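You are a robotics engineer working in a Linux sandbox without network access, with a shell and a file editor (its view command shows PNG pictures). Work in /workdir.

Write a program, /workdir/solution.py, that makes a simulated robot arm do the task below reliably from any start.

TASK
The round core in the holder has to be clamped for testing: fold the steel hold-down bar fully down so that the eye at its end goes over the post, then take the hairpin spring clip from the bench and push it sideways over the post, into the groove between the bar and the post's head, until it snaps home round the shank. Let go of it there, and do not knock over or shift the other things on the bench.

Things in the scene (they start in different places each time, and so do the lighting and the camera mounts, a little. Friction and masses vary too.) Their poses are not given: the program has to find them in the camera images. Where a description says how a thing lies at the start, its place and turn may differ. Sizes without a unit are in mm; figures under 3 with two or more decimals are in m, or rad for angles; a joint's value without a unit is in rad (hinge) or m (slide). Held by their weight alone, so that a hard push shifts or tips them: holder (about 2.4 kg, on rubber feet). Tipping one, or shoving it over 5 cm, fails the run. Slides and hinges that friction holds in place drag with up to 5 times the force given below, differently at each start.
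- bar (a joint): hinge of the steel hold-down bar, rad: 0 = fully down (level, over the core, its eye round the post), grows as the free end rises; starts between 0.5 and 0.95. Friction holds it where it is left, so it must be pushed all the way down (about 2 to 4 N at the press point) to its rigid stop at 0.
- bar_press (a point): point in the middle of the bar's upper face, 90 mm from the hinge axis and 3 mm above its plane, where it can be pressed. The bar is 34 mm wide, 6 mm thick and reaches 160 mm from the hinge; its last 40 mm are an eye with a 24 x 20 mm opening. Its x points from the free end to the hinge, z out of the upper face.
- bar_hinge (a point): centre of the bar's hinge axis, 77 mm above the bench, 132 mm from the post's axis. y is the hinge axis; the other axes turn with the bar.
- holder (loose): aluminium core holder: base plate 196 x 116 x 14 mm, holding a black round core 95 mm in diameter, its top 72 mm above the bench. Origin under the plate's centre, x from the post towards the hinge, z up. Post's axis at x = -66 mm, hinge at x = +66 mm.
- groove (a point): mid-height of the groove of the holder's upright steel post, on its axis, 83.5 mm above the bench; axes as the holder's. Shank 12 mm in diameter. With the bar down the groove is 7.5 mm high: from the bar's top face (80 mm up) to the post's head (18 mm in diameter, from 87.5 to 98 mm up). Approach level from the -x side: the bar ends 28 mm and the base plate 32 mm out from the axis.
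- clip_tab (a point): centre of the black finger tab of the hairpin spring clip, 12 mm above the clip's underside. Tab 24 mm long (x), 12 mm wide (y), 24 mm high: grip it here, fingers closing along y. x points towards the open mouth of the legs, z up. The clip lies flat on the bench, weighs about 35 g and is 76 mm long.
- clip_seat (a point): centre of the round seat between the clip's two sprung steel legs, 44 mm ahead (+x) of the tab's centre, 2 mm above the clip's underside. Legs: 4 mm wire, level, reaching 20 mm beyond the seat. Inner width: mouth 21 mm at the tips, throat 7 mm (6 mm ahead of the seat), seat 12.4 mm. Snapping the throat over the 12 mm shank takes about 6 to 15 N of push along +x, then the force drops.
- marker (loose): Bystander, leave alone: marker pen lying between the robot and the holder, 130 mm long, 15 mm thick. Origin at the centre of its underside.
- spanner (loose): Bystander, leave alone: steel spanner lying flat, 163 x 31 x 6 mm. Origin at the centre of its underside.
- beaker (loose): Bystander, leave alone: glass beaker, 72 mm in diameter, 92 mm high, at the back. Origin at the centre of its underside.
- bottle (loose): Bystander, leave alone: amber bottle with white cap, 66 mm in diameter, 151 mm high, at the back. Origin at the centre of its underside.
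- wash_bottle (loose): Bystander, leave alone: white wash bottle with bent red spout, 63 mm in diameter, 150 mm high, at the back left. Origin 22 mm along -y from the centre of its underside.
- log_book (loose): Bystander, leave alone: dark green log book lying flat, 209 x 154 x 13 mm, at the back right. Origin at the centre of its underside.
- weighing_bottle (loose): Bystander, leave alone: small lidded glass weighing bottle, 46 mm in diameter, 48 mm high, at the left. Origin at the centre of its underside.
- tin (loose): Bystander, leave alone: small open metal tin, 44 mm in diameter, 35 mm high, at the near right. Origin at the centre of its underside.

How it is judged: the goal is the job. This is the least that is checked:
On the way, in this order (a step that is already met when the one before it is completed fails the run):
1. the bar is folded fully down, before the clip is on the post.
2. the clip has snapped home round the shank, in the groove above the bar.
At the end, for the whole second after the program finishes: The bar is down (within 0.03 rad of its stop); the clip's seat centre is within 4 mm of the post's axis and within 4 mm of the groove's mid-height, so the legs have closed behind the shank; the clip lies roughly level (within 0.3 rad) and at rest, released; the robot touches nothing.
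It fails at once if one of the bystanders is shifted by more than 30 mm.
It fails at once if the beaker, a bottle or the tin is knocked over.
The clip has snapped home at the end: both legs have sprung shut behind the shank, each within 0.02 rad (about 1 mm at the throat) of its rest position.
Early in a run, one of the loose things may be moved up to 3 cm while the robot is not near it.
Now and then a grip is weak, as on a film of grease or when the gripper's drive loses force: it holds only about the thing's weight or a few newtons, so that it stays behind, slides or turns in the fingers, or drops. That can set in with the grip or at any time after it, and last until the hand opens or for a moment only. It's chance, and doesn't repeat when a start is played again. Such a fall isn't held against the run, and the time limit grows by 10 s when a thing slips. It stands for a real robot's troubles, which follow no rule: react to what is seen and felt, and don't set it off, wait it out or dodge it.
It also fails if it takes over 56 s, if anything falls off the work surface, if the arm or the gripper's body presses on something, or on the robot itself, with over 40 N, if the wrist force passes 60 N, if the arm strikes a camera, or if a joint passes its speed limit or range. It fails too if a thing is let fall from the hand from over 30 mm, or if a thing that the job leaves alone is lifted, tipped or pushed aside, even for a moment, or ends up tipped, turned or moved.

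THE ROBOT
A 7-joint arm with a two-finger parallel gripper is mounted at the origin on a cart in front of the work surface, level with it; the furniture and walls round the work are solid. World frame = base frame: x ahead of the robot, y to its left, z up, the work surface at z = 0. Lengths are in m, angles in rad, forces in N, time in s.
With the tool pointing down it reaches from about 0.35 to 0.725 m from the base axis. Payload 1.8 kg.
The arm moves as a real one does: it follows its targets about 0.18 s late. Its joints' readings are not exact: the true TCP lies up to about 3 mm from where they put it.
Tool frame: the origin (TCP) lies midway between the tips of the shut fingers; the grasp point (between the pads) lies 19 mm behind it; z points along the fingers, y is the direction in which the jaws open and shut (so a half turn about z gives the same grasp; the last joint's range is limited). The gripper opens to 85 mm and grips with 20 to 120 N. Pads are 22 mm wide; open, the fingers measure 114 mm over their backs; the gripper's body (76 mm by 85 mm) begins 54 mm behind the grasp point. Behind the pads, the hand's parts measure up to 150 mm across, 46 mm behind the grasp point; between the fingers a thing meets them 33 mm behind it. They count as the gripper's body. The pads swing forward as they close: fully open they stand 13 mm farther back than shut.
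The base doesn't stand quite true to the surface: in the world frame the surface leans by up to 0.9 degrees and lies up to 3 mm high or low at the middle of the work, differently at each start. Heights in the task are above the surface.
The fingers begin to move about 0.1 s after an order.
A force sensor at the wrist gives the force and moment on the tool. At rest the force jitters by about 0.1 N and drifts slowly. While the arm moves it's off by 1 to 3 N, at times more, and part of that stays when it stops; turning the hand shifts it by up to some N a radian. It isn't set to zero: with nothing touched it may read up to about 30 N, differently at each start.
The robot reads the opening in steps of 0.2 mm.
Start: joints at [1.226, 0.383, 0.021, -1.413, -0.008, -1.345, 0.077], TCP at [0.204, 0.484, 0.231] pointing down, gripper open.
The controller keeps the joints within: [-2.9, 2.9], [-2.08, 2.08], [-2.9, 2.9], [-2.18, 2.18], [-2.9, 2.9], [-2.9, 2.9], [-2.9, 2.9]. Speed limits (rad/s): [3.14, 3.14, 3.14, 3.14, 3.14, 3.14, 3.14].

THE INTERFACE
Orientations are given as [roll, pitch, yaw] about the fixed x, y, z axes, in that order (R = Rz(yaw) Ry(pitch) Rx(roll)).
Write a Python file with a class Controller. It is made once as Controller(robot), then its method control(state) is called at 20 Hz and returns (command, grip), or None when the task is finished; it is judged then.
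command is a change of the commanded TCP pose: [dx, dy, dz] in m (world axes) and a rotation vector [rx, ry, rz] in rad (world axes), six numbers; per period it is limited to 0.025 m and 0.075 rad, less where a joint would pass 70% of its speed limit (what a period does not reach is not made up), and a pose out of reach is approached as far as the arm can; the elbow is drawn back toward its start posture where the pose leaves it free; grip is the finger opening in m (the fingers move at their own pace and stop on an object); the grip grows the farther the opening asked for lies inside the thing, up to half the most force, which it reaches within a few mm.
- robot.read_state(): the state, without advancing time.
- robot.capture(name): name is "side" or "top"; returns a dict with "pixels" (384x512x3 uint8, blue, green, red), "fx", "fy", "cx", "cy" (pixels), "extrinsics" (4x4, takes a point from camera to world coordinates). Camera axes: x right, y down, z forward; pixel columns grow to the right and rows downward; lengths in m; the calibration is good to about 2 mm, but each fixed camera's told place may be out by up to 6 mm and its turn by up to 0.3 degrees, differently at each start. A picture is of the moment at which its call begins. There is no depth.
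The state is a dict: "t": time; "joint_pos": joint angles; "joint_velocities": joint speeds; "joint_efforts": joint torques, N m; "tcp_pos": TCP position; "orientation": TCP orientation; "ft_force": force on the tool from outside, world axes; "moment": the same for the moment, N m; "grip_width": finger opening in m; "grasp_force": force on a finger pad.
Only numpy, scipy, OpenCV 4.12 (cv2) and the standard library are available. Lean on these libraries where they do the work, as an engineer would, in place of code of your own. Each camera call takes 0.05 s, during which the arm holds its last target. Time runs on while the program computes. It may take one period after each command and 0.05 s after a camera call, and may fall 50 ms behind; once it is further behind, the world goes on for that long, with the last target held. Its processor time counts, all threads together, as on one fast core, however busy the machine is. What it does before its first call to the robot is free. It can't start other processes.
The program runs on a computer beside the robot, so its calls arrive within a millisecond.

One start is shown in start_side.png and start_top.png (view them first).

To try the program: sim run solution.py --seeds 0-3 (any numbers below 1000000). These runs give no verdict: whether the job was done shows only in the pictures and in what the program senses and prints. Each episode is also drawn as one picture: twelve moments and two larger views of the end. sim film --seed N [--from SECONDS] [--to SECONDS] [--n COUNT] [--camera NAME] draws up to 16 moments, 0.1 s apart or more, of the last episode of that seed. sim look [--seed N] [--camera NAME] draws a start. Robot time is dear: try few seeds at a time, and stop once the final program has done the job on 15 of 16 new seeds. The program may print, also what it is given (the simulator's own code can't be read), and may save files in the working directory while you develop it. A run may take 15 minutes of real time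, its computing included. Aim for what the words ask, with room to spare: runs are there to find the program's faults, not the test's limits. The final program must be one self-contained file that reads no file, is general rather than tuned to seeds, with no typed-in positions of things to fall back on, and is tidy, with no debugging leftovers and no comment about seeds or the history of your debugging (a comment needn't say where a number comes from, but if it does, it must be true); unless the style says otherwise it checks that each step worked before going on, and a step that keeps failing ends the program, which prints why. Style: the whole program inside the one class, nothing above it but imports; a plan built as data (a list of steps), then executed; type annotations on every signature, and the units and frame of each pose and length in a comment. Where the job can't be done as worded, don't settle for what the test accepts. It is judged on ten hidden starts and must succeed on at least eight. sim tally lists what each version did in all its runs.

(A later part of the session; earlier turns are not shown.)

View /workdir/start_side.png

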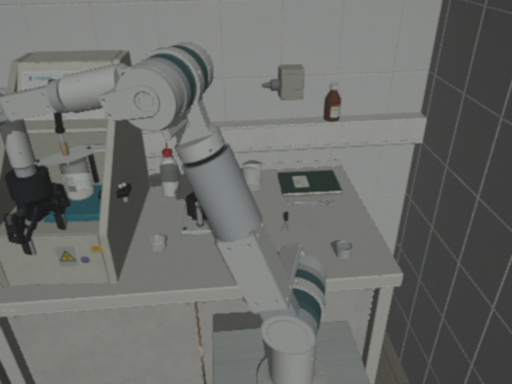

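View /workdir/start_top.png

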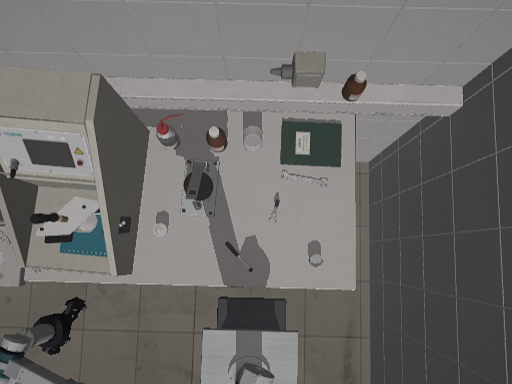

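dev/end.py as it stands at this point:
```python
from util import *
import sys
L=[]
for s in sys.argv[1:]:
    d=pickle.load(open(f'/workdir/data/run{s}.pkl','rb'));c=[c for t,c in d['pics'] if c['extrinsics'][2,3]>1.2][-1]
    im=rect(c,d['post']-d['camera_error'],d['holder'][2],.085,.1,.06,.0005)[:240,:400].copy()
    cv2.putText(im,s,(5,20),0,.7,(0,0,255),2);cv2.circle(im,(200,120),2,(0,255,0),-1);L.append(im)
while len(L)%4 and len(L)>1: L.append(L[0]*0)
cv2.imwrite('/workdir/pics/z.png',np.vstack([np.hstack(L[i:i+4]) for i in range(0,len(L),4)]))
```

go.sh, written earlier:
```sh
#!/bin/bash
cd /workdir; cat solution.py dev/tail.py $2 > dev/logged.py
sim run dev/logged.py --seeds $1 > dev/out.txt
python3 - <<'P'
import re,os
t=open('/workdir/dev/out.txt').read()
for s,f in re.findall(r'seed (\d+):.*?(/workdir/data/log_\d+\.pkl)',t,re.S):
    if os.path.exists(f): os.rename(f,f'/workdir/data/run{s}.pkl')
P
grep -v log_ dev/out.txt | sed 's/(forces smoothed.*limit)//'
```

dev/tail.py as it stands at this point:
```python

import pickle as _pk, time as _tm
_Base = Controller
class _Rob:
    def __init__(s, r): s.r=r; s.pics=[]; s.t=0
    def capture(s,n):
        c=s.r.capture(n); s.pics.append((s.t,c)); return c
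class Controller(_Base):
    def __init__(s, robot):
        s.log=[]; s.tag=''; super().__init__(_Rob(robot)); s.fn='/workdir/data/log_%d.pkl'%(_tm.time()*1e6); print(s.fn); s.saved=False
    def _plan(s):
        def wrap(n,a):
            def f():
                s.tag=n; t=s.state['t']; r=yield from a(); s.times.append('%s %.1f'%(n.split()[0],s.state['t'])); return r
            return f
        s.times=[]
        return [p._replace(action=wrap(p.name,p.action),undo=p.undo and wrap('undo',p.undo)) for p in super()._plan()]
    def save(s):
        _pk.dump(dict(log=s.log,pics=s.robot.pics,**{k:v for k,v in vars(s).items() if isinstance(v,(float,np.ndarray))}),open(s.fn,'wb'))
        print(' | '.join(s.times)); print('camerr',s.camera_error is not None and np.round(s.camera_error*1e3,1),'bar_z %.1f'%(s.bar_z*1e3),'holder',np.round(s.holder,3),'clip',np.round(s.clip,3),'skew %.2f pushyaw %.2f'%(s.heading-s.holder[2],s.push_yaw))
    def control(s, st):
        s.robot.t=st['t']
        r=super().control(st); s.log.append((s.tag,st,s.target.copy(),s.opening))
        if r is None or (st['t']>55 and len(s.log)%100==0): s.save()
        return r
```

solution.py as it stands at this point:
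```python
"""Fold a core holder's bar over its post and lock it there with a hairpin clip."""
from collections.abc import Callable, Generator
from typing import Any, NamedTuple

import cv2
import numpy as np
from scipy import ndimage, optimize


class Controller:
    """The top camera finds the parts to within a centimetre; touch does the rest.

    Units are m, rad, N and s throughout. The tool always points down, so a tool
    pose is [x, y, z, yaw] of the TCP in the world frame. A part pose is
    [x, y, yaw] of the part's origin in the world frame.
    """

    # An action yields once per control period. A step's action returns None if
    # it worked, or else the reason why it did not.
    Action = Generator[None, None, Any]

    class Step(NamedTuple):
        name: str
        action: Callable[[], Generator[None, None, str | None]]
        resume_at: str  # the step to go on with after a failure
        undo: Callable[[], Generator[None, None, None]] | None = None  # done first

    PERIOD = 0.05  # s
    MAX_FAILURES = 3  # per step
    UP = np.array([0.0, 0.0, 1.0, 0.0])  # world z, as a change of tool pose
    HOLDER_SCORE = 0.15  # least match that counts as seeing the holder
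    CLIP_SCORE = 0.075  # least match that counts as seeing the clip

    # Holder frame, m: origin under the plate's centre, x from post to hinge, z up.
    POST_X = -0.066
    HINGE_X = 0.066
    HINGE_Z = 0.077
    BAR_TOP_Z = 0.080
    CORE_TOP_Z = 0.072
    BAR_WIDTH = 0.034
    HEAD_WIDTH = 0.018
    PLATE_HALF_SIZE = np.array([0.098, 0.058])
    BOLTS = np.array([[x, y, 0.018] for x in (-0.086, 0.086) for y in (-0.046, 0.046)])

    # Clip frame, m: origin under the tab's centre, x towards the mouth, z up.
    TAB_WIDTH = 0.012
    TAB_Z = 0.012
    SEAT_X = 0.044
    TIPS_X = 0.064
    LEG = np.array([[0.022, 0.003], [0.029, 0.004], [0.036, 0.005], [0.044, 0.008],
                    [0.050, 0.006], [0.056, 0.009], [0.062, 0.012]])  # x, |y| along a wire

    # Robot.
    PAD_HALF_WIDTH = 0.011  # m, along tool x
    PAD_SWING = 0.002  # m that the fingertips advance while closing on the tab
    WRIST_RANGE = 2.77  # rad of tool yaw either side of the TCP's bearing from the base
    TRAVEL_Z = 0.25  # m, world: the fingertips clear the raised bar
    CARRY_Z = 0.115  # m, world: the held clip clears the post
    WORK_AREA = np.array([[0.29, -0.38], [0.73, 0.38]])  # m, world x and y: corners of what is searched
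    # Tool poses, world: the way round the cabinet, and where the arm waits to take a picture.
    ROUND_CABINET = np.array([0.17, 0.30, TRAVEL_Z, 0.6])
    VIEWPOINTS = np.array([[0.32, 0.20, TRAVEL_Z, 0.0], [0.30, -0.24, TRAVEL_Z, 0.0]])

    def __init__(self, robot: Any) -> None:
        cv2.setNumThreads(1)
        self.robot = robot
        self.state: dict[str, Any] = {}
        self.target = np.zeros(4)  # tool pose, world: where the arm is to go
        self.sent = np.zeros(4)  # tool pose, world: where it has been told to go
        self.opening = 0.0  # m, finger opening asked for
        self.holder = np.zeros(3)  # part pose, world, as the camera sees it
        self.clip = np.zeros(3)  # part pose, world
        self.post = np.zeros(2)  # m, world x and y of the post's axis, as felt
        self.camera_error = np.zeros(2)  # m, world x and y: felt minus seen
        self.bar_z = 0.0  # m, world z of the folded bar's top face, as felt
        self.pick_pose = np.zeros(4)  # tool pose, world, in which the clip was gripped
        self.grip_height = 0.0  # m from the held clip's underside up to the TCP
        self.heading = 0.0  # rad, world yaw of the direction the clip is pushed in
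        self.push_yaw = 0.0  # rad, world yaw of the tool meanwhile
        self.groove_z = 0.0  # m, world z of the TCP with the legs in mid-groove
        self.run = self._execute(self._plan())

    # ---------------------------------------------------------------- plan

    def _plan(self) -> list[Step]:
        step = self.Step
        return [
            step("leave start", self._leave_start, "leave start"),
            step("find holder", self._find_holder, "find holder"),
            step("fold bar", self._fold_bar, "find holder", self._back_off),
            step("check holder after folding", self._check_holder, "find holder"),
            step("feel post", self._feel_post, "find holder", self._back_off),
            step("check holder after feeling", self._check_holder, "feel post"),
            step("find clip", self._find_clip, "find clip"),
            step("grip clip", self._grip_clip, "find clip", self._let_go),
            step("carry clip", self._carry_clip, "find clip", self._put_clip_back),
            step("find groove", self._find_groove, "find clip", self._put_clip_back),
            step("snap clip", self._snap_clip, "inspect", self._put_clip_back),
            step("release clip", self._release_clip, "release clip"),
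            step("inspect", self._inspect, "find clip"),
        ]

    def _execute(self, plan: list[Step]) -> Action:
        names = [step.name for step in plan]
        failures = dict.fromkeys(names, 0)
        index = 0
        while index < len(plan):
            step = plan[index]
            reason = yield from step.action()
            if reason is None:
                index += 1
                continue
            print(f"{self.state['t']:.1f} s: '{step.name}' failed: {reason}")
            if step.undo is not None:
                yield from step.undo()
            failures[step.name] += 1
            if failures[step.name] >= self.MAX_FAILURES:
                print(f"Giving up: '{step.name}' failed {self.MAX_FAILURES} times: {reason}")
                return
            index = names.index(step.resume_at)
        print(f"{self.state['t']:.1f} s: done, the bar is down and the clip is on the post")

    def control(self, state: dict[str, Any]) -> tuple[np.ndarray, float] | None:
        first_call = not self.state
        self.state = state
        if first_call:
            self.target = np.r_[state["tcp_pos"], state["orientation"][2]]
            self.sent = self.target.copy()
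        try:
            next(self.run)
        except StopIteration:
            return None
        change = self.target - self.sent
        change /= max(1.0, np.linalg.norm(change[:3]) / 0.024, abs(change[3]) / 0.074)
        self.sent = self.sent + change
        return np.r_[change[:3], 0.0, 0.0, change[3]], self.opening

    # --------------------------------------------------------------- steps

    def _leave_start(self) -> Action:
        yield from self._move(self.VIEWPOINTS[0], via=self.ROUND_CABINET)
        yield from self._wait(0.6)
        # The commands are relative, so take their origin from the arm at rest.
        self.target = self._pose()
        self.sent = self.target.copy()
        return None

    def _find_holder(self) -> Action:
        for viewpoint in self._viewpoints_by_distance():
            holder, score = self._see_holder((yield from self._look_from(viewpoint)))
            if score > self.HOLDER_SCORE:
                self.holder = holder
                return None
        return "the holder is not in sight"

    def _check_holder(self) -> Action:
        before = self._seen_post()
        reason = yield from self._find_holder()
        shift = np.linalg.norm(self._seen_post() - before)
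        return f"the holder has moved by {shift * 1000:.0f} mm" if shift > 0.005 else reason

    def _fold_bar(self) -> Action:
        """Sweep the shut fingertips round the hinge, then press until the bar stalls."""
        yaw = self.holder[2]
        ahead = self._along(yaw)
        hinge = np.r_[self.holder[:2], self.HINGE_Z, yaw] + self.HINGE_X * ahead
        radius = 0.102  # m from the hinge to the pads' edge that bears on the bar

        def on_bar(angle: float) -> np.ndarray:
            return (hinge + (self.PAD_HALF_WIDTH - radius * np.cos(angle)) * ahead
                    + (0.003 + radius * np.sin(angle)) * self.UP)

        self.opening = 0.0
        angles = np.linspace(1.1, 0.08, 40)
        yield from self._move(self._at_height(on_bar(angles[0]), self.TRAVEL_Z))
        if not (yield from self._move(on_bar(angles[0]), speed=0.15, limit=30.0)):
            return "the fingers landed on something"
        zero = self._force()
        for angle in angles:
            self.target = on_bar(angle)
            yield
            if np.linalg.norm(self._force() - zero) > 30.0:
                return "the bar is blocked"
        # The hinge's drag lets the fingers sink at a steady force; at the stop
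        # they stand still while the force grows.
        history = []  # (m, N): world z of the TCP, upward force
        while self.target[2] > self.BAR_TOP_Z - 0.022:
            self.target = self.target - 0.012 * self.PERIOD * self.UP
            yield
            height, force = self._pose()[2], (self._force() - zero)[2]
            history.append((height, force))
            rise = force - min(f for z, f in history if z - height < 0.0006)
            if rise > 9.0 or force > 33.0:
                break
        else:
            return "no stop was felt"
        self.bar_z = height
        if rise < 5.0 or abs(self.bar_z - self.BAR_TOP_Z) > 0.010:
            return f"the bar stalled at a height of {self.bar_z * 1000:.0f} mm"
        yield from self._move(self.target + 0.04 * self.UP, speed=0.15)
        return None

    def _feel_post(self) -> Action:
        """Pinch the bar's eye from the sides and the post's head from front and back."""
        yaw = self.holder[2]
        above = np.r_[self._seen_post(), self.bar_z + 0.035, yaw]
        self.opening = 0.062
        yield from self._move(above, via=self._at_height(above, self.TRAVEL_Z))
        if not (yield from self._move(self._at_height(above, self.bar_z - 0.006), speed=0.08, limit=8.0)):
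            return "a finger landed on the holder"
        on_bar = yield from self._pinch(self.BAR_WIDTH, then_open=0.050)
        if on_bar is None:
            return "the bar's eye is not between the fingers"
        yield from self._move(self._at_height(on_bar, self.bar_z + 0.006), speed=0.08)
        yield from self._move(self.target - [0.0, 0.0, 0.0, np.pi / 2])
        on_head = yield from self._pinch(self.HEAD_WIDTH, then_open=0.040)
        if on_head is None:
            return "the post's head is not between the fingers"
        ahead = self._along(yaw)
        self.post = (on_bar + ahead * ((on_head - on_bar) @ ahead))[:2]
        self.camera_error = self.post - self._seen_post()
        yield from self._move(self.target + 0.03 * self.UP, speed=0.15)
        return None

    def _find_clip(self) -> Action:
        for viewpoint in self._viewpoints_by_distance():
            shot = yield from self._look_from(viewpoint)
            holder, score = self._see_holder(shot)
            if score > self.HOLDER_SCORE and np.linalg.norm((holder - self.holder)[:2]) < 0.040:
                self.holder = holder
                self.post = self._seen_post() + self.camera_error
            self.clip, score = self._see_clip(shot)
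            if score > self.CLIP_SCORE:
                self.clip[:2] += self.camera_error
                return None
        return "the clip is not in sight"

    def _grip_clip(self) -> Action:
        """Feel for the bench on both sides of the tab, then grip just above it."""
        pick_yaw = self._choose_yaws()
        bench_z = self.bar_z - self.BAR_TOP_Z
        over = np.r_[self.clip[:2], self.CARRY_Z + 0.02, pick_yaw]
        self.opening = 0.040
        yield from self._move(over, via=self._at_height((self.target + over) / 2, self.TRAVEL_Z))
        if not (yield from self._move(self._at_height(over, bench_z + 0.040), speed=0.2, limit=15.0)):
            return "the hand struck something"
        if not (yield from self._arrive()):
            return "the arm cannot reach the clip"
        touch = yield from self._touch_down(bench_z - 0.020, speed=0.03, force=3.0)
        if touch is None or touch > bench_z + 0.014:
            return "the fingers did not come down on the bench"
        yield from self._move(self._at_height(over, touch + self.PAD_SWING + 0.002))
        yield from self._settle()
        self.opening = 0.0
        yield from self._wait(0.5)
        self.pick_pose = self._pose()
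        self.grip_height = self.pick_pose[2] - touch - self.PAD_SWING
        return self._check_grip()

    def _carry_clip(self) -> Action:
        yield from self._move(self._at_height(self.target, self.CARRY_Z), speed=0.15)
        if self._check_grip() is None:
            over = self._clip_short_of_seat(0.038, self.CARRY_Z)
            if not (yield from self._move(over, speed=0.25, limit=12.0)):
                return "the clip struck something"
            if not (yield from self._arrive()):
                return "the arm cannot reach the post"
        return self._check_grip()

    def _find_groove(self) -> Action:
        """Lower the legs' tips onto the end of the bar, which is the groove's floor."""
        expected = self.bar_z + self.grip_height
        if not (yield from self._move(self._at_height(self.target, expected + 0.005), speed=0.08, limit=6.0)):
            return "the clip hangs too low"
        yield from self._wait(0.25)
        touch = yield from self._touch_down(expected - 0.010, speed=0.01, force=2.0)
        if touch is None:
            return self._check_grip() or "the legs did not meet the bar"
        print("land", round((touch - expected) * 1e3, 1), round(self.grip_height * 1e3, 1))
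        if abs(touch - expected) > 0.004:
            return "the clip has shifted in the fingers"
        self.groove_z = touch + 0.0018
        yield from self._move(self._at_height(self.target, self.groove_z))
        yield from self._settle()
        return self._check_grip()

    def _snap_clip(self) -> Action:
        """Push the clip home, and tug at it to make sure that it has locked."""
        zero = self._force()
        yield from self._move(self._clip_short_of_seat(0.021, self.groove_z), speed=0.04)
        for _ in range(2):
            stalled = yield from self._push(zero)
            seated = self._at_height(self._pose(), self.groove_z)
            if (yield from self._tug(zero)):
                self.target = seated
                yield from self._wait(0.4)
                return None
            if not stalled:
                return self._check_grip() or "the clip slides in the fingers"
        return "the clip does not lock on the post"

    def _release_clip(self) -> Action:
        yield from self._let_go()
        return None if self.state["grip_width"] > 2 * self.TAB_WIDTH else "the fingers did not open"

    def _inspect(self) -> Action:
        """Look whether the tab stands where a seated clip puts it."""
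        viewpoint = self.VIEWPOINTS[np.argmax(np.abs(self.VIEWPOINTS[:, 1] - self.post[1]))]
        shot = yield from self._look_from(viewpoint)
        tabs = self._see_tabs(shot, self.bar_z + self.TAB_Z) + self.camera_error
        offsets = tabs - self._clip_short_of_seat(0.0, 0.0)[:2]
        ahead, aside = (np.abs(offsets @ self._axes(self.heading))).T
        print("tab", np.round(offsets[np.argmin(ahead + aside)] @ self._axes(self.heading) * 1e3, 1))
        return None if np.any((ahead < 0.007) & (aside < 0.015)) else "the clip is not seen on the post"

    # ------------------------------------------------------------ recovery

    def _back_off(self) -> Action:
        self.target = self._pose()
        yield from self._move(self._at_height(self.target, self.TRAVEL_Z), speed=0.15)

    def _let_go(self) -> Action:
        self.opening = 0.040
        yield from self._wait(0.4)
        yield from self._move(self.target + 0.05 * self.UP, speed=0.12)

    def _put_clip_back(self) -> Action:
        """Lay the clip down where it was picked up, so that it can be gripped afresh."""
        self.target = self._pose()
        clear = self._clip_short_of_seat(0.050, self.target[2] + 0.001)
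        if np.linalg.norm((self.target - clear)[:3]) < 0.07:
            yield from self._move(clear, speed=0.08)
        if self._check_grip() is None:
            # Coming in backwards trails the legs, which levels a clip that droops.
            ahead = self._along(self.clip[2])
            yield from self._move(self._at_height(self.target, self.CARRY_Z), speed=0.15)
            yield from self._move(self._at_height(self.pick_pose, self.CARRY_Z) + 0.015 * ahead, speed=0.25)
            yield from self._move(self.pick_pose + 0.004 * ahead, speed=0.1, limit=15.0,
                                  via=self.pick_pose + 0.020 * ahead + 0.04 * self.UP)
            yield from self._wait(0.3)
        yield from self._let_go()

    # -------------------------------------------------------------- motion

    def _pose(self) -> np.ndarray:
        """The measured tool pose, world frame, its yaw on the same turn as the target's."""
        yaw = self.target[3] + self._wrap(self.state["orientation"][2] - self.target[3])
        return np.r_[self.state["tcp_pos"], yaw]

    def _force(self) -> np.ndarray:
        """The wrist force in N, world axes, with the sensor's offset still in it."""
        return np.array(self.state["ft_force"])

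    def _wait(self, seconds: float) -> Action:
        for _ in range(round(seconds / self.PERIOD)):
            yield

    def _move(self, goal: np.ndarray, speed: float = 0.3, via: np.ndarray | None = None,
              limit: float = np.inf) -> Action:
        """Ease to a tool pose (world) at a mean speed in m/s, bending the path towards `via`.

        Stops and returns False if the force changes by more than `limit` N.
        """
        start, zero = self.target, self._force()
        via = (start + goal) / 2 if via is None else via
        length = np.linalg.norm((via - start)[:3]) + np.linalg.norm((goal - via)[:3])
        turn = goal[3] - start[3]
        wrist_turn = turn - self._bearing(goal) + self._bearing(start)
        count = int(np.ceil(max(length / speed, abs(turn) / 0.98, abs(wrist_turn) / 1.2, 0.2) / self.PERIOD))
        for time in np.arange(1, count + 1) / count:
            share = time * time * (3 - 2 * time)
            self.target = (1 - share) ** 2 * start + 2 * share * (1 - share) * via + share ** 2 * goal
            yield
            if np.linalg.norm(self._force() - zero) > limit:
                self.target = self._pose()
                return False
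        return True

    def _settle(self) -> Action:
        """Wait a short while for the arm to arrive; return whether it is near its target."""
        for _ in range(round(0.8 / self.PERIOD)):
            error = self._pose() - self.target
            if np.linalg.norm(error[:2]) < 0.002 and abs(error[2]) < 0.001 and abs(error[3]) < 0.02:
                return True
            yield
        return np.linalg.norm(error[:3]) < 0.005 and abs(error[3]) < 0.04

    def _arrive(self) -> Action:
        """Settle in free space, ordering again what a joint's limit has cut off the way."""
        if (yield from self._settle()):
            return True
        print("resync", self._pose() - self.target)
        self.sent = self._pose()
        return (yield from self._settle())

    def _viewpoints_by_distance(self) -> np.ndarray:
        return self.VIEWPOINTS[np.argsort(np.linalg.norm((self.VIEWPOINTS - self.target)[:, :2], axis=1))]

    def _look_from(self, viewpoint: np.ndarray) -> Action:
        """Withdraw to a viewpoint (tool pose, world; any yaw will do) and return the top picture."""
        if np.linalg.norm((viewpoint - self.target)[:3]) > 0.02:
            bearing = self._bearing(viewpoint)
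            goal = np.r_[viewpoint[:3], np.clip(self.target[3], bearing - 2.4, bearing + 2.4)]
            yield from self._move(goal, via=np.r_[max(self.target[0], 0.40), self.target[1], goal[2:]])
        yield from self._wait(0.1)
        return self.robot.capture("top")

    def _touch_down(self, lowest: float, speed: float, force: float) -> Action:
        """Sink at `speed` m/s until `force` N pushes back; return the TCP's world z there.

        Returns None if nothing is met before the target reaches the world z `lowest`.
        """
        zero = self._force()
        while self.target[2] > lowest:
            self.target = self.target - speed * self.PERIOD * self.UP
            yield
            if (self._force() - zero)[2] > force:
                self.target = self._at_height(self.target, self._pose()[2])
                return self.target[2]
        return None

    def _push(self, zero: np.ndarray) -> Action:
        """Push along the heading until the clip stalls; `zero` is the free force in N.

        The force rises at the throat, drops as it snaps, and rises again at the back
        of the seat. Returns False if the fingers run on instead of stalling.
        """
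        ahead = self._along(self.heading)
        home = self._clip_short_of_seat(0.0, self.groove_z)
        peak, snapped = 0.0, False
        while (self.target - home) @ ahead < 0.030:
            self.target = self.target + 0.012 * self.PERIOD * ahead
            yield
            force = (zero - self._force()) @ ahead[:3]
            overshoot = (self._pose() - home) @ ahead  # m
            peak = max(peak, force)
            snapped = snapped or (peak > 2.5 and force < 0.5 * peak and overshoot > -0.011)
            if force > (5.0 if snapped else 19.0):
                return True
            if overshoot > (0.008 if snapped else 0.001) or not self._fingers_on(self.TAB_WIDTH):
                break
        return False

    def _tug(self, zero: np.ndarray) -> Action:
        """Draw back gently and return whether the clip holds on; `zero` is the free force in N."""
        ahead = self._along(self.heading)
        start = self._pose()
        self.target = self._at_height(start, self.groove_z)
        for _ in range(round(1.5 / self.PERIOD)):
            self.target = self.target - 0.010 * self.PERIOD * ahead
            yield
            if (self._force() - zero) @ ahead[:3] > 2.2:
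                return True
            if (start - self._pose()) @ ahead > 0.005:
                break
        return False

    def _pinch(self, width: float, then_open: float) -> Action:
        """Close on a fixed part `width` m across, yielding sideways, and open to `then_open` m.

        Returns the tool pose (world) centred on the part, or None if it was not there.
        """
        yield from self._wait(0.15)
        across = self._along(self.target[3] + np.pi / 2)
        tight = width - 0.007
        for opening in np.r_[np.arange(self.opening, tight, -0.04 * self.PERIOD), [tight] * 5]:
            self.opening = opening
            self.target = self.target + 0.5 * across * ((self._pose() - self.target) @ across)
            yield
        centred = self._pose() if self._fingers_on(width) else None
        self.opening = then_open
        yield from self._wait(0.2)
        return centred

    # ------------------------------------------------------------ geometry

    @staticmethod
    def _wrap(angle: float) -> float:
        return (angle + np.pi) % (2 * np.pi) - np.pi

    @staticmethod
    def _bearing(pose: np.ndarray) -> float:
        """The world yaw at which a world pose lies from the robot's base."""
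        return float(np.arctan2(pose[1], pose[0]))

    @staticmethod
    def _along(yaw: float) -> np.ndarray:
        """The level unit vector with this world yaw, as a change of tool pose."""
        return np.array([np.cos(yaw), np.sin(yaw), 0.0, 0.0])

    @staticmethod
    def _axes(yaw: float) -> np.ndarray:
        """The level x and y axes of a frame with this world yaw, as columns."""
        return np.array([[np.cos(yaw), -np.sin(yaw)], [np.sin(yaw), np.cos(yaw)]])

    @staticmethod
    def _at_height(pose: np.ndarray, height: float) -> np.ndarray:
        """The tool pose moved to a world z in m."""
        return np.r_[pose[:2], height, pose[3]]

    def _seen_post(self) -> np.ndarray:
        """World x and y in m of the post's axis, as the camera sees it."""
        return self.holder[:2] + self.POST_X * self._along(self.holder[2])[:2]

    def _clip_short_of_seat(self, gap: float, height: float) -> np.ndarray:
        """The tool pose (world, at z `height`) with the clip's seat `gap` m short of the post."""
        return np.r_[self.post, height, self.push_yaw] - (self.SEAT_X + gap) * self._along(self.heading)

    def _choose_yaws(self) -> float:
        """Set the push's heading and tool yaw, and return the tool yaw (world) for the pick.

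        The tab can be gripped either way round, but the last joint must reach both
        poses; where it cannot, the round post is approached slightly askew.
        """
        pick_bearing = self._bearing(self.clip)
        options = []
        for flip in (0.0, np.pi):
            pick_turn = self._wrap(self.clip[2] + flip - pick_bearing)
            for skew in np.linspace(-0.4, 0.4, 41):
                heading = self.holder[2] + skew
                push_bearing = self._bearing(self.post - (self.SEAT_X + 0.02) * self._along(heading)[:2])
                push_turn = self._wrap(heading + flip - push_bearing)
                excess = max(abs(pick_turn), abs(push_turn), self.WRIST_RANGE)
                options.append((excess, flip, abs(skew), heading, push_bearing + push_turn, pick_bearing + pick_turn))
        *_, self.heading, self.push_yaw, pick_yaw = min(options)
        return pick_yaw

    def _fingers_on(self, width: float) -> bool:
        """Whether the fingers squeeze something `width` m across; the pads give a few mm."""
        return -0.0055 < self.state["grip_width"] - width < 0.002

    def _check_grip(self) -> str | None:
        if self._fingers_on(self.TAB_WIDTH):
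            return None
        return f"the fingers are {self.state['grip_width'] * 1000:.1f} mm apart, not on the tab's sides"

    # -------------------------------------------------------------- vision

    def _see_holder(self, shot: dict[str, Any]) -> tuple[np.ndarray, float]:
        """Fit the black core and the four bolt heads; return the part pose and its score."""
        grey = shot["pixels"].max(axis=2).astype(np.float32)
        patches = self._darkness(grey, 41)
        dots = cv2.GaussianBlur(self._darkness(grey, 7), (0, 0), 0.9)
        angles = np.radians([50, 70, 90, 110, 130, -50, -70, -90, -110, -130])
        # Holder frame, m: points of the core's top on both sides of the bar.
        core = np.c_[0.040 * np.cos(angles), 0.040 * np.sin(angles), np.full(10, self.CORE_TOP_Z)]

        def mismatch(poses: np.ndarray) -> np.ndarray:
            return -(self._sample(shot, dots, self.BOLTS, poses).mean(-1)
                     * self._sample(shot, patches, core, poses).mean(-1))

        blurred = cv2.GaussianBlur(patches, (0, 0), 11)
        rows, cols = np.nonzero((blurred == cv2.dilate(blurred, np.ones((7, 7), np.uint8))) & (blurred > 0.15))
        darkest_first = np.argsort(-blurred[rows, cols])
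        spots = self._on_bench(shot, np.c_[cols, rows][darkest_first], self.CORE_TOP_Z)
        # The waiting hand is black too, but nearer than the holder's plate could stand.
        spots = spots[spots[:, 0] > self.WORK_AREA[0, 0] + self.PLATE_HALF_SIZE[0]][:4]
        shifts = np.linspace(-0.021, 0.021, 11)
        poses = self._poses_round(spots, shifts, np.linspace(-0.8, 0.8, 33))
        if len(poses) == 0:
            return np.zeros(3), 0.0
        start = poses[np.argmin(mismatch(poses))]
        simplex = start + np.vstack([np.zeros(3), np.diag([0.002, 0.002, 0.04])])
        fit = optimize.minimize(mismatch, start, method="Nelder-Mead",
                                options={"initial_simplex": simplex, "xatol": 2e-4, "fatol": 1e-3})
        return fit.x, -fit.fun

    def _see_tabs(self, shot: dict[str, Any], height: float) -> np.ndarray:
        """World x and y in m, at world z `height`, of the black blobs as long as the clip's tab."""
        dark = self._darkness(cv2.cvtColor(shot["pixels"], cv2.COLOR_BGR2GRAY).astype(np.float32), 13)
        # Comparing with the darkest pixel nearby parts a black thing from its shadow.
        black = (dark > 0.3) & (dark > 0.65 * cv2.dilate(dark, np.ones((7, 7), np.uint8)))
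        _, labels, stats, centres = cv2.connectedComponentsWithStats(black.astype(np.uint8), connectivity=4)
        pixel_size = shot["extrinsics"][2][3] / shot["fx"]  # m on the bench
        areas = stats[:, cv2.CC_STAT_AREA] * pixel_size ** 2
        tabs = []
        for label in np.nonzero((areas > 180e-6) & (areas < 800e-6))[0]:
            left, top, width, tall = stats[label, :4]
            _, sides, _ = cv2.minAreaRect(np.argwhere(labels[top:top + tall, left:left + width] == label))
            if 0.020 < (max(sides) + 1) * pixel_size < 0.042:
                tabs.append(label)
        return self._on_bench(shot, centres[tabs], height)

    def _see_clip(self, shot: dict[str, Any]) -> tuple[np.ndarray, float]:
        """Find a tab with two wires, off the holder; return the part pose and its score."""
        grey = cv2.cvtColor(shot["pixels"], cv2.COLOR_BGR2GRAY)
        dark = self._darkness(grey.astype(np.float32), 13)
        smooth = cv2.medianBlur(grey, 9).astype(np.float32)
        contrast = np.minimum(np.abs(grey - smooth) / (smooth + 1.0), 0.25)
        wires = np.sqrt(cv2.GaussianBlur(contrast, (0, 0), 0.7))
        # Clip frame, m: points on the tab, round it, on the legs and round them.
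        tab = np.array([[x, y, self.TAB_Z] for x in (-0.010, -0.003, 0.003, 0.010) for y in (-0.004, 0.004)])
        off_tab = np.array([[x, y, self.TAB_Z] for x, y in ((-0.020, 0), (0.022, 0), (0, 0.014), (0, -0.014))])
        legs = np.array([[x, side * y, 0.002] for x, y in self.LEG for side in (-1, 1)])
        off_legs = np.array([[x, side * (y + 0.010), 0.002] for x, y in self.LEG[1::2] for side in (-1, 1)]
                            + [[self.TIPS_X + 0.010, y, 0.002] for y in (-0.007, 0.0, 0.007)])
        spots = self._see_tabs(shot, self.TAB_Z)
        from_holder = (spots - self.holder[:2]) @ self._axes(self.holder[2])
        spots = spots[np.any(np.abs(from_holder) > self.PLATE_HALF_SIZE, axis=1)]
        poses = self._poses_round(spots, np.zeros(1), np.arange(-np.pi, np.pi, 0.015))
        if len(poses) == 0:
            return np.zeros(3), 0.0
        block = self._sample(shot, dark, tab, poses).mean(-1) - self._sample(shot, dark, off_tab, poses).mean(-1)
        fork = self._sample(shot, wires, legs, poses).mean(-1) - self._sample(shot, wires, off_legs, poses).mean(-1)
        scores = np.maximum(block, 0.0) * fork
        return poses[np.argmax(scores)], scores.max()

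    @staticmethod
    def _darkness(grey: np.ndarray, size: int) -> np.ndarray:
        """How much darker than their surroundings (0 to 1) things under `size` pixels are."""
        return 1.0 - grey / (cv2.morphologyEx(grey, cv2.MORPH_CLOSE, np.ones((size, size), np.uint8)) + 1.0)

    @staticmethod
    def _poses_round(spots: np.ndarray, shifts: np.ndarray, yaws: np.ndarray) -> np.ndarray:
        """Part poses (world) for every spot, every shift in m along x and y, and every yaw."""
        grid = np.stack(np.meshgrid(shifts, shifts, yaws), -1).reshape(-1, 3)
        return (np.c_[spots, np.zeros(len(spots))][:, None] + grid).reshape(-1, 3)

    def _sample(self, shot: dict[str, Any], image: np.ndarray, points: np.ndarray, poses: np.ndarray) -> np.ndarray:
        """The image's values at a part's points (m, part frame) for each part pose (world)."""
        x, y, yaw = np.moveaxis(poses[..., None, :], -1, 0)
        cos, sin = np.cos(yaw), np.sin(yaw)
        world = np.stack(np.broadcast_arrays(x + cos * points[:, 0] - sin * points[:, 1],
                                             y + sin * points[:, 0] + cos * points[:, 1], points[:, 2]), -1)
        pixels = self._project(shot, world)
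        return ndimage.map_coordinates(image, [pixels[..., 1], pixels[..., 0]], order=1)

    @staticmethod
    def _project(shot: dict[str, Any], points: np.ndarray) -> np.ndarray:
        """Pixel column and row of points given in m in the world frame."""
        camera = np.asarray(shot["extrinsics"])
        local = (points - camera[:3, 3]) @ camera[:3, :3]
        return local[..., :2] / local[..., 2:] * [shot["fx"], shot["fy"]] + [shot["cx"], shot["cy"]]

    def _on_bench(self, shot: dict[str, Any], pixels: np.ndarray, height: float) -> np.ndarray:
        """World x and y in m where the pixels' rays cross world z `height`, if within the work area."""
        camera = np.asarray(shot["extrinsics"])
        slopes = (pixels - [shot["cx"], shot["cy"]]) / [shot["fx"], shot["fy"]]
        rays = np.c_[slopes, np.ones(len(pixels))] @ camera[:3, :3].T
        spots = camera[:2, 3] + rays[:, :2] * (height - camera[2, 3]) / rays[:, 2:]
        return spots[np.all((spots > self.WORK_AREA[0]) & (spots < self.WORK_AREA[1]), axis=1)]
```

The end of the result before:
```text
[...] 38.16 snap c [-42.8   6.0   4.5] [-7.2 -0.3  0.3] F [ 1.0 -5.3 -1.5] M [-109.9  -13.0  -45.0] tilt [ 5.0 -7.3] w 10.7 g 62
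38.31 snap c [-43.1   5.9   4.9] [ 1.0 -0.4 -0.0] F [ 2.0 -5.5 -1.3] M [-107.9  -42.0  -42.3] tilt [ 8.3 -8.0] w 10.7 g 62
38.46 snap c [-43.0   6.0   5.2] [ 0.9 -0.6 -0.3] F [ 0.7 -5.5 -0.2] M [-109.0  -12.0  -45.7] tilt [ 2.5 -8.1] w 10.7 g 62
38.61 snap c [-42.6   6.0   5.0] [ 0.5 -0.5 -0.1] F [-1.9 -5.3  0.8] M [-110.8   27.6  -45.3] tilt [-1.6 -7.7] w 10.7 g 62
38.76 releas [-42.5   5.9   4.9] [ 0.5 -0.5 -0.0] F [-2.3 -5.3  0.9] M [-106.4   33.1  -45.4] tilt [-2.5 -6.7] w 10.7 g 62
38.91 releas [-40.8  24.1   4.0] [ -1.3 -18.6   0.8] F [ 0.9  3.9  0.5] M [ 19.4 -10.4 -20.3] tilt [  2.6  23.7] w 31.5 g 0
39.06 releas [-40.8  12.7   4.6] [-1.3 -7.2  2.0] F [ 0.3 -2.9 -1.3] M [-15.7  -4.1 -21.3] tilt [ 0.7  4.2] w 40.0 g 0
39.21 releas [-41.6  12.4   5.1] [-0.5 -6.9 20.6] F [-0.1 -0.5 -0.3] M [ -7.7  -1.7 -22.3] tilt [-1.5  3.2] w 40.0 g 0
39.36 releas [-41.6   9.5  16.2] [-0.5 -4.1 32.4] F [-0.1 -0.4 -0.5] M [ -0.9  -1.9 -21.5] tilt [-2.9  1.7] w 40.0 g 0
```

```bash
cd /workdir; python3 - <<'E'
import pickle,numpy as np
np.set_printoptions(precision=1,suppress=True)
for s in range(8,16):
    L=pickle.load(open(f'data/run{s}.pkl','rb'))['log']
    P=np.array([np.r_[l[1]['tcp_pos'],l[1]['orientation'][2]] for l in L]);T=np.array([l[2] for l in L]);tag=[l[0] for l in L]
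    k=tag.index('find holder'); jump=T[k]-T[k-1]
    i=[j for j in range(1,len(L)) if tag[j]=='grip clip' and abs(T[j,2]-T[j-1,2]+.0015)<1e-7 and P[j,2]<.015][2]
    e=P[i]-T[i]; e[3]=(e[3]+np.pi)%(2*np.pi)-np.pi; e[2]-=0.0015*(1+0.18/0.05)
    print(s,'sync jump',jump*1e3,'steady err',e*1e3,'true start',(P[0]+jump+e)*1e3, 'max F',max(l[1]['grasp_force'] for l in L))
E
```

```text
8 sync jump [ 5.7 -1.6  0.7 -7.6] steady err [-0.4 -0.7 -0.6  0.1] true start [ 204.3  483.6  230.9 1171.1] max F 61.80284857749939
9 sync jump [ 3.7 -0.3  4.   3.3] steady err [ 0.4 -0.7  0.4 -0.8] true start [ 204.4  483.6  230.9 1171.1] max F 62.51201033592224
10 sync jump [ 7.3 -2.5  3.5 -0.2] steady err [-0.1 -1.3 -0.1 -0.5] true start [ 204.3  483.6  230.9 1171.1] max F 62.24239468574524
11 sync jump [ 2.3  0.1  4.  -3.9] steady err [ 0.4 -0.7  0.4  1.1] true start [ 204.4  483.6  230.9 1171.1] max F 62.673490047454834
12 sync jump [ 4.3  0.1  0.6 -0.9] steady err [-0.  -1.5 -0.3  0.9] true start [ 204.4  483.6  230.9 1171.1] max F 62.623329162597656
13 sync jump [ 4.6  0.2  1.4 -4.2] steady err [ 0.5 -1.1 -0.1 -1.4] true start [ 204.4  483.6  230.9 1171.1] max F 62.17315077781677
14 sync jump [ 3.  -0.6  3.1 -4.7] steady err [-0.1 -1.5  0.   0.7] true start [ 204.3  483.6  230.9 1171.1] max F 62.348291873931885
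15 sync jump [ 2.6 -0.9  0.6 -7.4] steady err [-0.2 -1.3 -0.6  0.1] true start [ 204.4  483.4  230.9 1171.5] max F 61.9142746925354
```

```bash
cd /workdir; python3 - <<'E'
s=open('solution.py').read()
def rep(a,b,new):
    global s
    i=s.index(a); j=s.index(b,i); s=s[:i]+new+s[j:]
def sub(a,b):
    global s
    assert a in s,a
    s=s.replace(a,b)
rep("        self.target = np.zeros(4)","        self.opening","""        self.target = self.START.copy()  # tool pose, world: where the arm is to go
        self.sent = self.START.copy()  # tool pose, world: where it has been told to go
""")
rep("        first_call =","        try:","        self.state = state\n")
rep("    # Tool poses, world: the way","    ROUND_CAB","""    # Tool poses, world: the start, the way round the cabinet, and where to wait for a picture.
    START = np.array([0.204, 0.484, 0.231, 1.17])
""")
rep("        yield from self._wait(0.6)","    def _find_holder",'''        yield from self._wait(0.2)
        arrived = np.linalg.norm((self._pose() - self.target)[:3]) < 0.03
        return None if arrived else "the arm did not get round the cabinet"

''')
sub('''step("check holder after folding", self._check_holder,''','''step("check fold", self._check_fold,''')
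sub('''step("check holder after feeling", self._check_holder,''','''step("check post", self._check_post,''')
sub("                self.holder = holder\n                return None","                self.holder, self.holder_score = holder, score\n                return None")
rep("    def _check_holder","    def _fold_bar","")
sub("    def _feel_post",'''    def _check_fold(self) -> Action:
        """Look again: if the holder was moved, the fingers may have come down beside the bar."""
        before = self.holder
        reason = yield from self._find_holder()
        _, aside = (self.holder - before)[:2] @ self._axes(before[2])
        return f"the holder has moved sideways by {abs(aside) * 1000:.0f} mm" if abs(aside) > 0.012 else reason

    def _feel_post''')
rep("    def _find_clip","    def _grip_clip",'''    def _check_post(self) -> Action:
        before = self._seen_post()
        reason = yield from self._find_holder()
        shift = np.linalg.norm(self._seen_post() - before)
        return f"the holder has moved by {shift * 1000:.0f} mm" if shift > 0.004 else reason

    def _find_clip(self) -> Action:
        for viewpoint in self._viewpoints_by_distance():
            shot = yield from self._look_from(viewpoint)
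            holder, score = self._see_holder(shot)
            if score > 0.95 * self.holder_score:  # in full view: follow it if it was nudged
                self.holder = holder
                self.post = self._seen_post() + self.camera_error
            self.clip, score = self._see_clip(shot)
            if score > self.CLIP_SCORE:
                self.clip[:2] += self.camera_error
                return None
        return "the clip is not in sight"

''')
sub('''        self.clip = np.zeros(3) ''','''        self.holder_score = 0.0  # how well it matched there
        self.clip = np.zeros(3) ''')
sub('''        self.run = ''','''        self.snapped = False  # whether the last push felt the throat pass the shank
        self.run = ''')
rep("    def _grip_clip","    def _release_clip",'''    def _grip_clip(self) -> Action:
        """Feel for the bench on both sides of the tab, then grip just above it."""
        pick_yaw = self._choose_yaws()
        bench_z = self.bar_z - self.BAR_TOP_Z
        over = np.r_[self.clip[:2], self.CARRY_Z + 0.02, pick_yaw]
        beside_holder = np.linalg.norm(self.clip[:2] - self.post) < 0.12
        self.opening = 0.040
        yield from self._move(over, via=self._at_height((self.target + over) / 2, self.TRAVEL_Z))
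        if not (yield from self._move(self._at_height(over, bench_z + 0.036),
                                      speed=0.05 if beside_holder else 0.2, limit=10.0)):
            return "the hand struck something"
        if not (yield from self._arrive()):
            return "the arm cannot reach the clip"
        touch = yield from self._touch_down(bench_z - 0.020, speed=0.03, force=3.0)
        if touch is None or touch > bench_z + 0.014:
            return "the fingers did not come down on the bench"
        yield from self._move(self._at_height(over, touch + self.PAD_SWING + 0.002))
        yield from self._settle()
        self.opening = 0.0
        yield from self._wait(0.5)
        self.pick_pose = self._at_height(over, self._pose()[2])
        self.grip_height = self.pick_pose[2] - touch - self.PAD_SWING
        return self._check_grip()

    def _carry_clip(self) -> Action:
        lifted = self._at_height(self.target, self.CARRY_Z)
        for goal, speed in ((lifted, 0.15), (self._clip_short_of_seat(0.038, self.CARRY_Z), 0.25)):
            if not (yield from self._move(goal, speed=speed, limit=12.0, holding=True)):
                return self._check_grip() or "the clip struck something"
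        if not (yield from self._arrive()):
            return "the arm cannot reach the post"
        return self._check_grip()

    def _find_groove(self) -> Action:
        """Lower the legs' tips onto the end of the bar, which is the groove's floor."""
        expected = self.bar_z + self.grip_height
        hover = self._at_height(self.target, expected + 0.005)
        if not (yield from self._move(hover, speed=0.08, limit=6.0, holding=True)):
            return self._check_grip() or "the clip hangs too low"
        yield from self._wait(0.25)
        touch = yield from self._touch_down(expected - 0.008, speed=0.01, force=2.0)
        if touch is None:
            return self._check_grip() or "the legs did not bear on the bar"
        print("land", round((touch - expected) * 1e3, 1), round(self.grip_height * 1e3, 1))
        if abs(touch - expected) > 0.004:
            return "the clip has shifted in the fingers"
        self.groove_z = touch + 0.0018
        yield from self._move(self._at_height(self.target, self.groove_z))
        yield from self._settle()
        return self._check_grip()

    def _snap_clip(self) -> Action:
        """Push the clip home, and tug at it to make sure that it has locked."""
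        zero = self._force()
        yield from self._move(self._clip_short_of_seat(0.021, self.groove_z), speed=0.04)
        for _ in range(2):
            stalled = yield from self._push(zero)
            seated = self._at_height(self._pose(), self.groove_z)
            reason = self._check_grip()
            if reason is not None:
                # A failing grip cannot tug, so a snapped clip is left to the inspection.
                self.target = seated
                return None if self.snapped else reason
            if (yield from self._tug(zero)):
                self.snapped = True
                self.target = seated
                yield from self._wait(0.4)
                return None
            if not stalled:
                return "the clip slides in the fingers"
        return "the clip does not lock on the post"

''')
rep("    def _inspect","    # ------------------------------------------------------------ recovery",'''    def _inspect(self) -> Action:
        """Look whether the tab stands as far from the post as a seated clip's does."""
        if not self.snapped:
            return "no snap was felt"
        shot = yield from self._look_from(self.VIEWPOINTS[np.argmax(np.abs(self.VIEWPOINTS[:, 1] - self.post[1]))])
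        tabs = self._see_tabs(shot, self.bar_z + self.TAB_Z) + self.camera_error - self.post
        seated = np.abs(np.linalg.norm(tabs, axis=1) - self.SEAT_X) < 0.007
        in_front = tabs @ self._along(self.heading)[:2] < -0.025
        print("tab", np.round(tabs[in_front & (np.linalg.norm(tabs, axis=1) < .07)] @ self._axes(self.heading) * 1e3, 1))
        return None if np.any(seated & in_front) else "the clip is not seen on the post"

''')
rep("    def _put_clip_back","    # -------------------------------------------------------------- motion",'''    def _put_clip_back(self) -> Action:
        """Lay the clip down where it was picked up, so that it can be gripped afresh."""
        self.target = np.r_[self.state["tcp_pos"], self.target[3]]
        clear = self._clip_short_of_seat(0.050, self.target[2] + 0.001)
        if np.linalg.norm((self.target - clear)[:3]) < 0.07:
            yield from self._move(clear, speed=0.08)
        if self.state["grip_width"] > self.TAB_WIDTH / 2:
            ahead = self._along(self.clip[2])
            if np.linalg.norm((self.target - self.pick_pose)[:2]) > 0.02:
                yield from self._move(self._at_height(self.target, self.CARRY_Z), speed=0.15)
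                yield from self._move(self._at_height(self.pick_pose, self.CARRY_Z) + 0.015 * ahead, speed=0.25)
            # Coming in backwards trails the legs, which levels a clip that droops.
            via = (self.target + self.pick_pose) / 2 + 0.15 * (self.target - self.pick_pose)[2] * ahead
            yield from self._move(self.pick_pose, speed=0.1, via=via, limit=12.0)
            yield from self._wait(0.3)
        yield from self._let_go()

''')
sub('''              limit: float = np.inf) -> Action:''','''              limit: float = np.inf, holding: bool = False) -> Action:''')
sub('''        Stops and returns False if the force changes by more than `limit` N.''','''        Stops and returns False if the force changes by more than `limit` N, or if
        the grip fails while `holding` the clip.''')
sub('''                self.target = self._pose()
                return False
        return True''','''                self.target = self._pose()
                return False
            if holding and self._check_grip() is not None:
                return False
        return True''')
sub("np.linalg.norm(error[:3]) < 0.005 and abs(error[3]) < 0.04","np.linalg.norm(error[:3]) < 0.010 and abs(error[3]) < 0.05")
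rep("        ahead = self._along(self.heading)\n        home","    def _tug",'''        ahead, aside = self._along(self.heading), self._along(self.heading + np.pi / 2)
        home = self._clip_short_of_seat(0.0, self.groove_z)
        peak, self.snapped = 0.0, False
        while (self.target - home) @ ahead < 0.030:
            give = 0.0015 * (self._force() - zero) @ aside[:3]  # m/s: the post steers the clip
            self.target = self.target + self.PERIOD * (0.012 * ahead + give * aside)
            yield
            force = (zero - self._force()) @ ahead[:3]
            overshoot = (self._pose() - home) @ ahead  # m
            peak = max(peak, force)
            if self._check_grip() is not None:
                break
            self.snapped |= peak > 2.5 and force < 0.5 * peak and overshoot > -0.011
            if force > (5.0 if self.snapped else 19.0):
                return True
            if overshoot > (0.008 if self.snapped else 0.001):
                break
        return False

''')
rep("    def _check_grip","    # -------------------------------------------------------------- vision",'''    def _check_grip(self) -> str | None:
        if not self._fingers_on(self.TAB_WIDTH):
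            return f"the fingers are {self.state['grip_width'] * 1000:.1f} mm apart, not on the tab's sides"
        if self.state["grasp_force"] < self.FIRM_GRIP:
            return f"the grip is down to {self.state['grasp_force']:.0f} N"
        return None

''')
sub("    WRIST_RANGE =","    FIRM_GRIP = 45.0  # N on a pad; a sound grip gives about 60\n    WRIST_RANGE =")
sub('''        spots = spots[np.any(np.abs(from_holder) > self.PLATE_HALF_SIZE, axis=1)]
''','''        hand = self._project(shot, self.target[:3])
        from_hand = self._project(shot, np.c_[spots, np.zeros(len(spots))]) - hand  # pixels
        spots = spots[np.any(np.abs(from_holder) > self.PLATE_HALF_SIZE, axis=1)
                      & (np.linalg.norm(from_hand, axis=1) > 25)]
''')
sub("off the holder; return","off the holder and hand; return")
sub("MAX_FAILURES = 3","MAX_FAILURES = 4")
open('solution.py','w').write(s)
E
sed -i "s/(st\['t'\]>55 and len(s.log)%100==0)/(st['t']>55 and len(s.log)%200==0)/" dev/tail.py
time dev/go.sh 0-7; python3 dev/end.py 0 1 2 3 4 5 6 7
```

View /workdir/pics/z.png

```text
seed 0: ran (36.12 s, 0.17 s of it while the program computed)
  peaks : {'wrist_N': 17.73, 'joint_speed': 0.59}
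  printed:
    land -0.2 2.3
    tab [[-44.9  -0.7]]
    34.7 s: done, the bar is down and the clip is on the post
    leave 1.4 | find 1.6 | fold 6.4 | check 8.0 | feel 15.0 | check 16.4 | find 16.6 | grip 23.3 | carry 26.2 | find 28.3 | snap 31.8 | release 32.7 | inspect 34.7
    camerr [-3.9  1.7] bar_z 84.2 holder [ 0.63   0.116 -0.341] clip [ 0.592 -0.224  0.593] skew 0.00 pushyaw -0.34
seed 1: ran (37.2 s, 0.2 s of it while the program computed)
  peaks : {'wrist_N': 20.77, 'joint_speed': 0.6}
  printed:
    land 0.7 2.5
    tab [[-41.8  -1.4]]
    35.9 s: done, the bar is down and the clip is on the post
    leave 1.4 | find 1.6 | fold 6.9 | check 8.4 | feel 15.5 | check 16.9 | find 17.1 | grip 24.6 | carry 27.8 | find 29.6 | snap 33.5 | release 34.3 | inspect 35.9
    camerr [ 7.6 -5.5] bar_z 80.8 holder [0.567 0.057 0.304] clip [ 0.471 -0.297  2.168] skew 0.00 pushyaw 0.30
seed 2: ran (42.03 s, 0.57 s of it while the program computed)
  peaks : {'wrist_N': 22.62, 'joint_speed': 0.42}
  printed:
    9.1 s: 'check fold' failed: the holder has moved sideways by 30 mm
    land 1.0 2.3
    tab [[-45.7  -1.1]]
    40.5 s: done, the bar is down and the clip is on the post
    leave 1.4 | find 1.6 | fold 7.6 | check 9.1 | find 9.2 | fold 14.2 | check 15.7 | feel 22.7 | check 24.0 | find 24.2 | grip 29.3 | carry 31.8 | find 33.4 | snap 37.5 | release 38.3 | inspect 40.5
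    camerr [-6.2  0.2] bar_z 81.9 holder [ 0.609  0.175 -0.28 ] clip [ 0.464 -0.15  -1.687] skew 0.00 pushyaw -0.28
seed 3: ran (37.18 s, 0.38 s of it while the program computed)
  peaks : {'wrist_N': 25.03, 'joint_speed': 0.55}
  printed:
    land 0.1 2.4
    tab [[-44.   -2.5]]
    35.7 s: done, the bar is down and the clip is on the post
    leave 1.4 | find 1.6 | fold 7.3 | check 8.6 | feel 15.5 | check 16.7 | find 16.8 | grip 22.4 | carry 27.5 | find 29.2 | snap 33.1 | release 34.0 | inspect 35.7
    camerr [0.1 7.5] bar_z 77.4 holder [0.538 0.097 0.059] clip [ 0.435 -0.314  2.198] skew -0.18 pushyaw 3.02
seed 4: ran (35.71 s, 0.31 s of it while the program computed)
  peaks : {'wrist_N': 17.27, 'joint_speed': 0.48}
  printed:
    land 1.0 2.1
    tab [[-42.3   0.2]]
    34.4 s: done, the bar is down and the clip is on the post
    leave 1.4 | find 1.6 | fold 6.8 | check 8.4 | feel 15.6 | check 17.1 | find 17.2 | grip 23.3 | carry 25.9 | find 27.8 | snap 31.7 | release 32.6 | inspect 34.4
    camerr [7.1 0.5] bar_z 83.2 holder [ 0.62   0.05  -0.307] clip [ 0.56  -0.039 -1.312] skew 0.00 pushyaw -0.31
seed 5: ran (38.18 s, 0.28 s of it while the program computed)
  peaks : {'wrist_N': 14.89, 'joint_speed': 0.6}
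  printed:
    land -0.9 2.4
    tab [[-43.   -0.8]]
    36.8 s: done, the bar is down and the clip is on the post
    leave 1.4 | find 1.6 | fold 6.7 | check 8.2 | feel 15.3 | check 16.7 | find 16.9 | grip 24.5 | carry 28.0 | find 30.2 | snap 33.9 | release 34.8 | inspect 36.8
    camerr [1.9 0.5] bar_z 81.6 holder [ 0.624  0.147 -0.149] clip [ 0.568 -0.342  1.358] skew 0.00 pushyaw -0.15
seed 6: ran (35.13 s, 0.13 s of it while the program computed)
  peaks : {'wrist_N': 26.51, 'joint_speed': 0.6}
  printed:
    land 1.3 2.4
    tab [[-44.    0.8]]
    33.8 s: done, the bar is down and the clip is on the post
    leave 1.4 | find 1.6 | fold 6.8 | check 8.2 | feel 15.2 | check 16.4 | find 16.6 | grip 22.9 | carry 25.3 | find 27.3 | snap 31.1 | release 32.0 | inspect 33.8
    camerr [0.7 5.5] bar_z 83.3 holder [ 0.571  0.097 -0.084] clip [ 0.494 -0.163  0.443] skew 0.00 pushyaw -0.08
seed 7: ran (45.01 s, 0.26 s of it while the program computed)
  peaks : {'wrist_N': 17.59, 'joint_speed': 0.58}
  printed:
    8.6 s: 'check fold' failed: the holder has moved sideways by 14 mm
    land -1.5 2.3
    tab [[-45.9  -2.7]]
    43.7 s: done, the bar is down and the clip is on the post
    leave 1.4 | find 1.6 | fold 7.1 | check 8.6 | find 8.8 | fold 13.6 | check 15.2 | feel 22.3 | check 23.7 | find 23.8 | grip 31.2 | carry 34.5 | find 36.7 | snap 40.5 | release 41.3 | inspect 43.7
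    camerr [-3.1 -0.3] bar_z 85.4 holder [ 0.645  0.235 -0.188] clip [ 0.583 -0.16   1.418] skew 0.00 pushyaw -0.19
seed 0 drawn, picture: /workdir/pics/film_48_0.png
seed 1 drawn, picture: /workdir/pics/film_48_1.png
seed 2 drawn, picture: /workdir/pics/film_48_2.png
seed 3 drawn, picture: /workdir/pics/film_48_3.png
seed 4 drawn, picture: /workdir/pics/film_48_4.png
seed 5 drawn, picture: /workdir/pics/film_48_5.png
seed 6 drawn, picture: /workdir/pics/film_48_6.png
seed 7 drawn, picture: /workdir/pics/film_48_7.png
8 run

real	4m33.473s
user	0m0.092s
sys	0m0.026s
```

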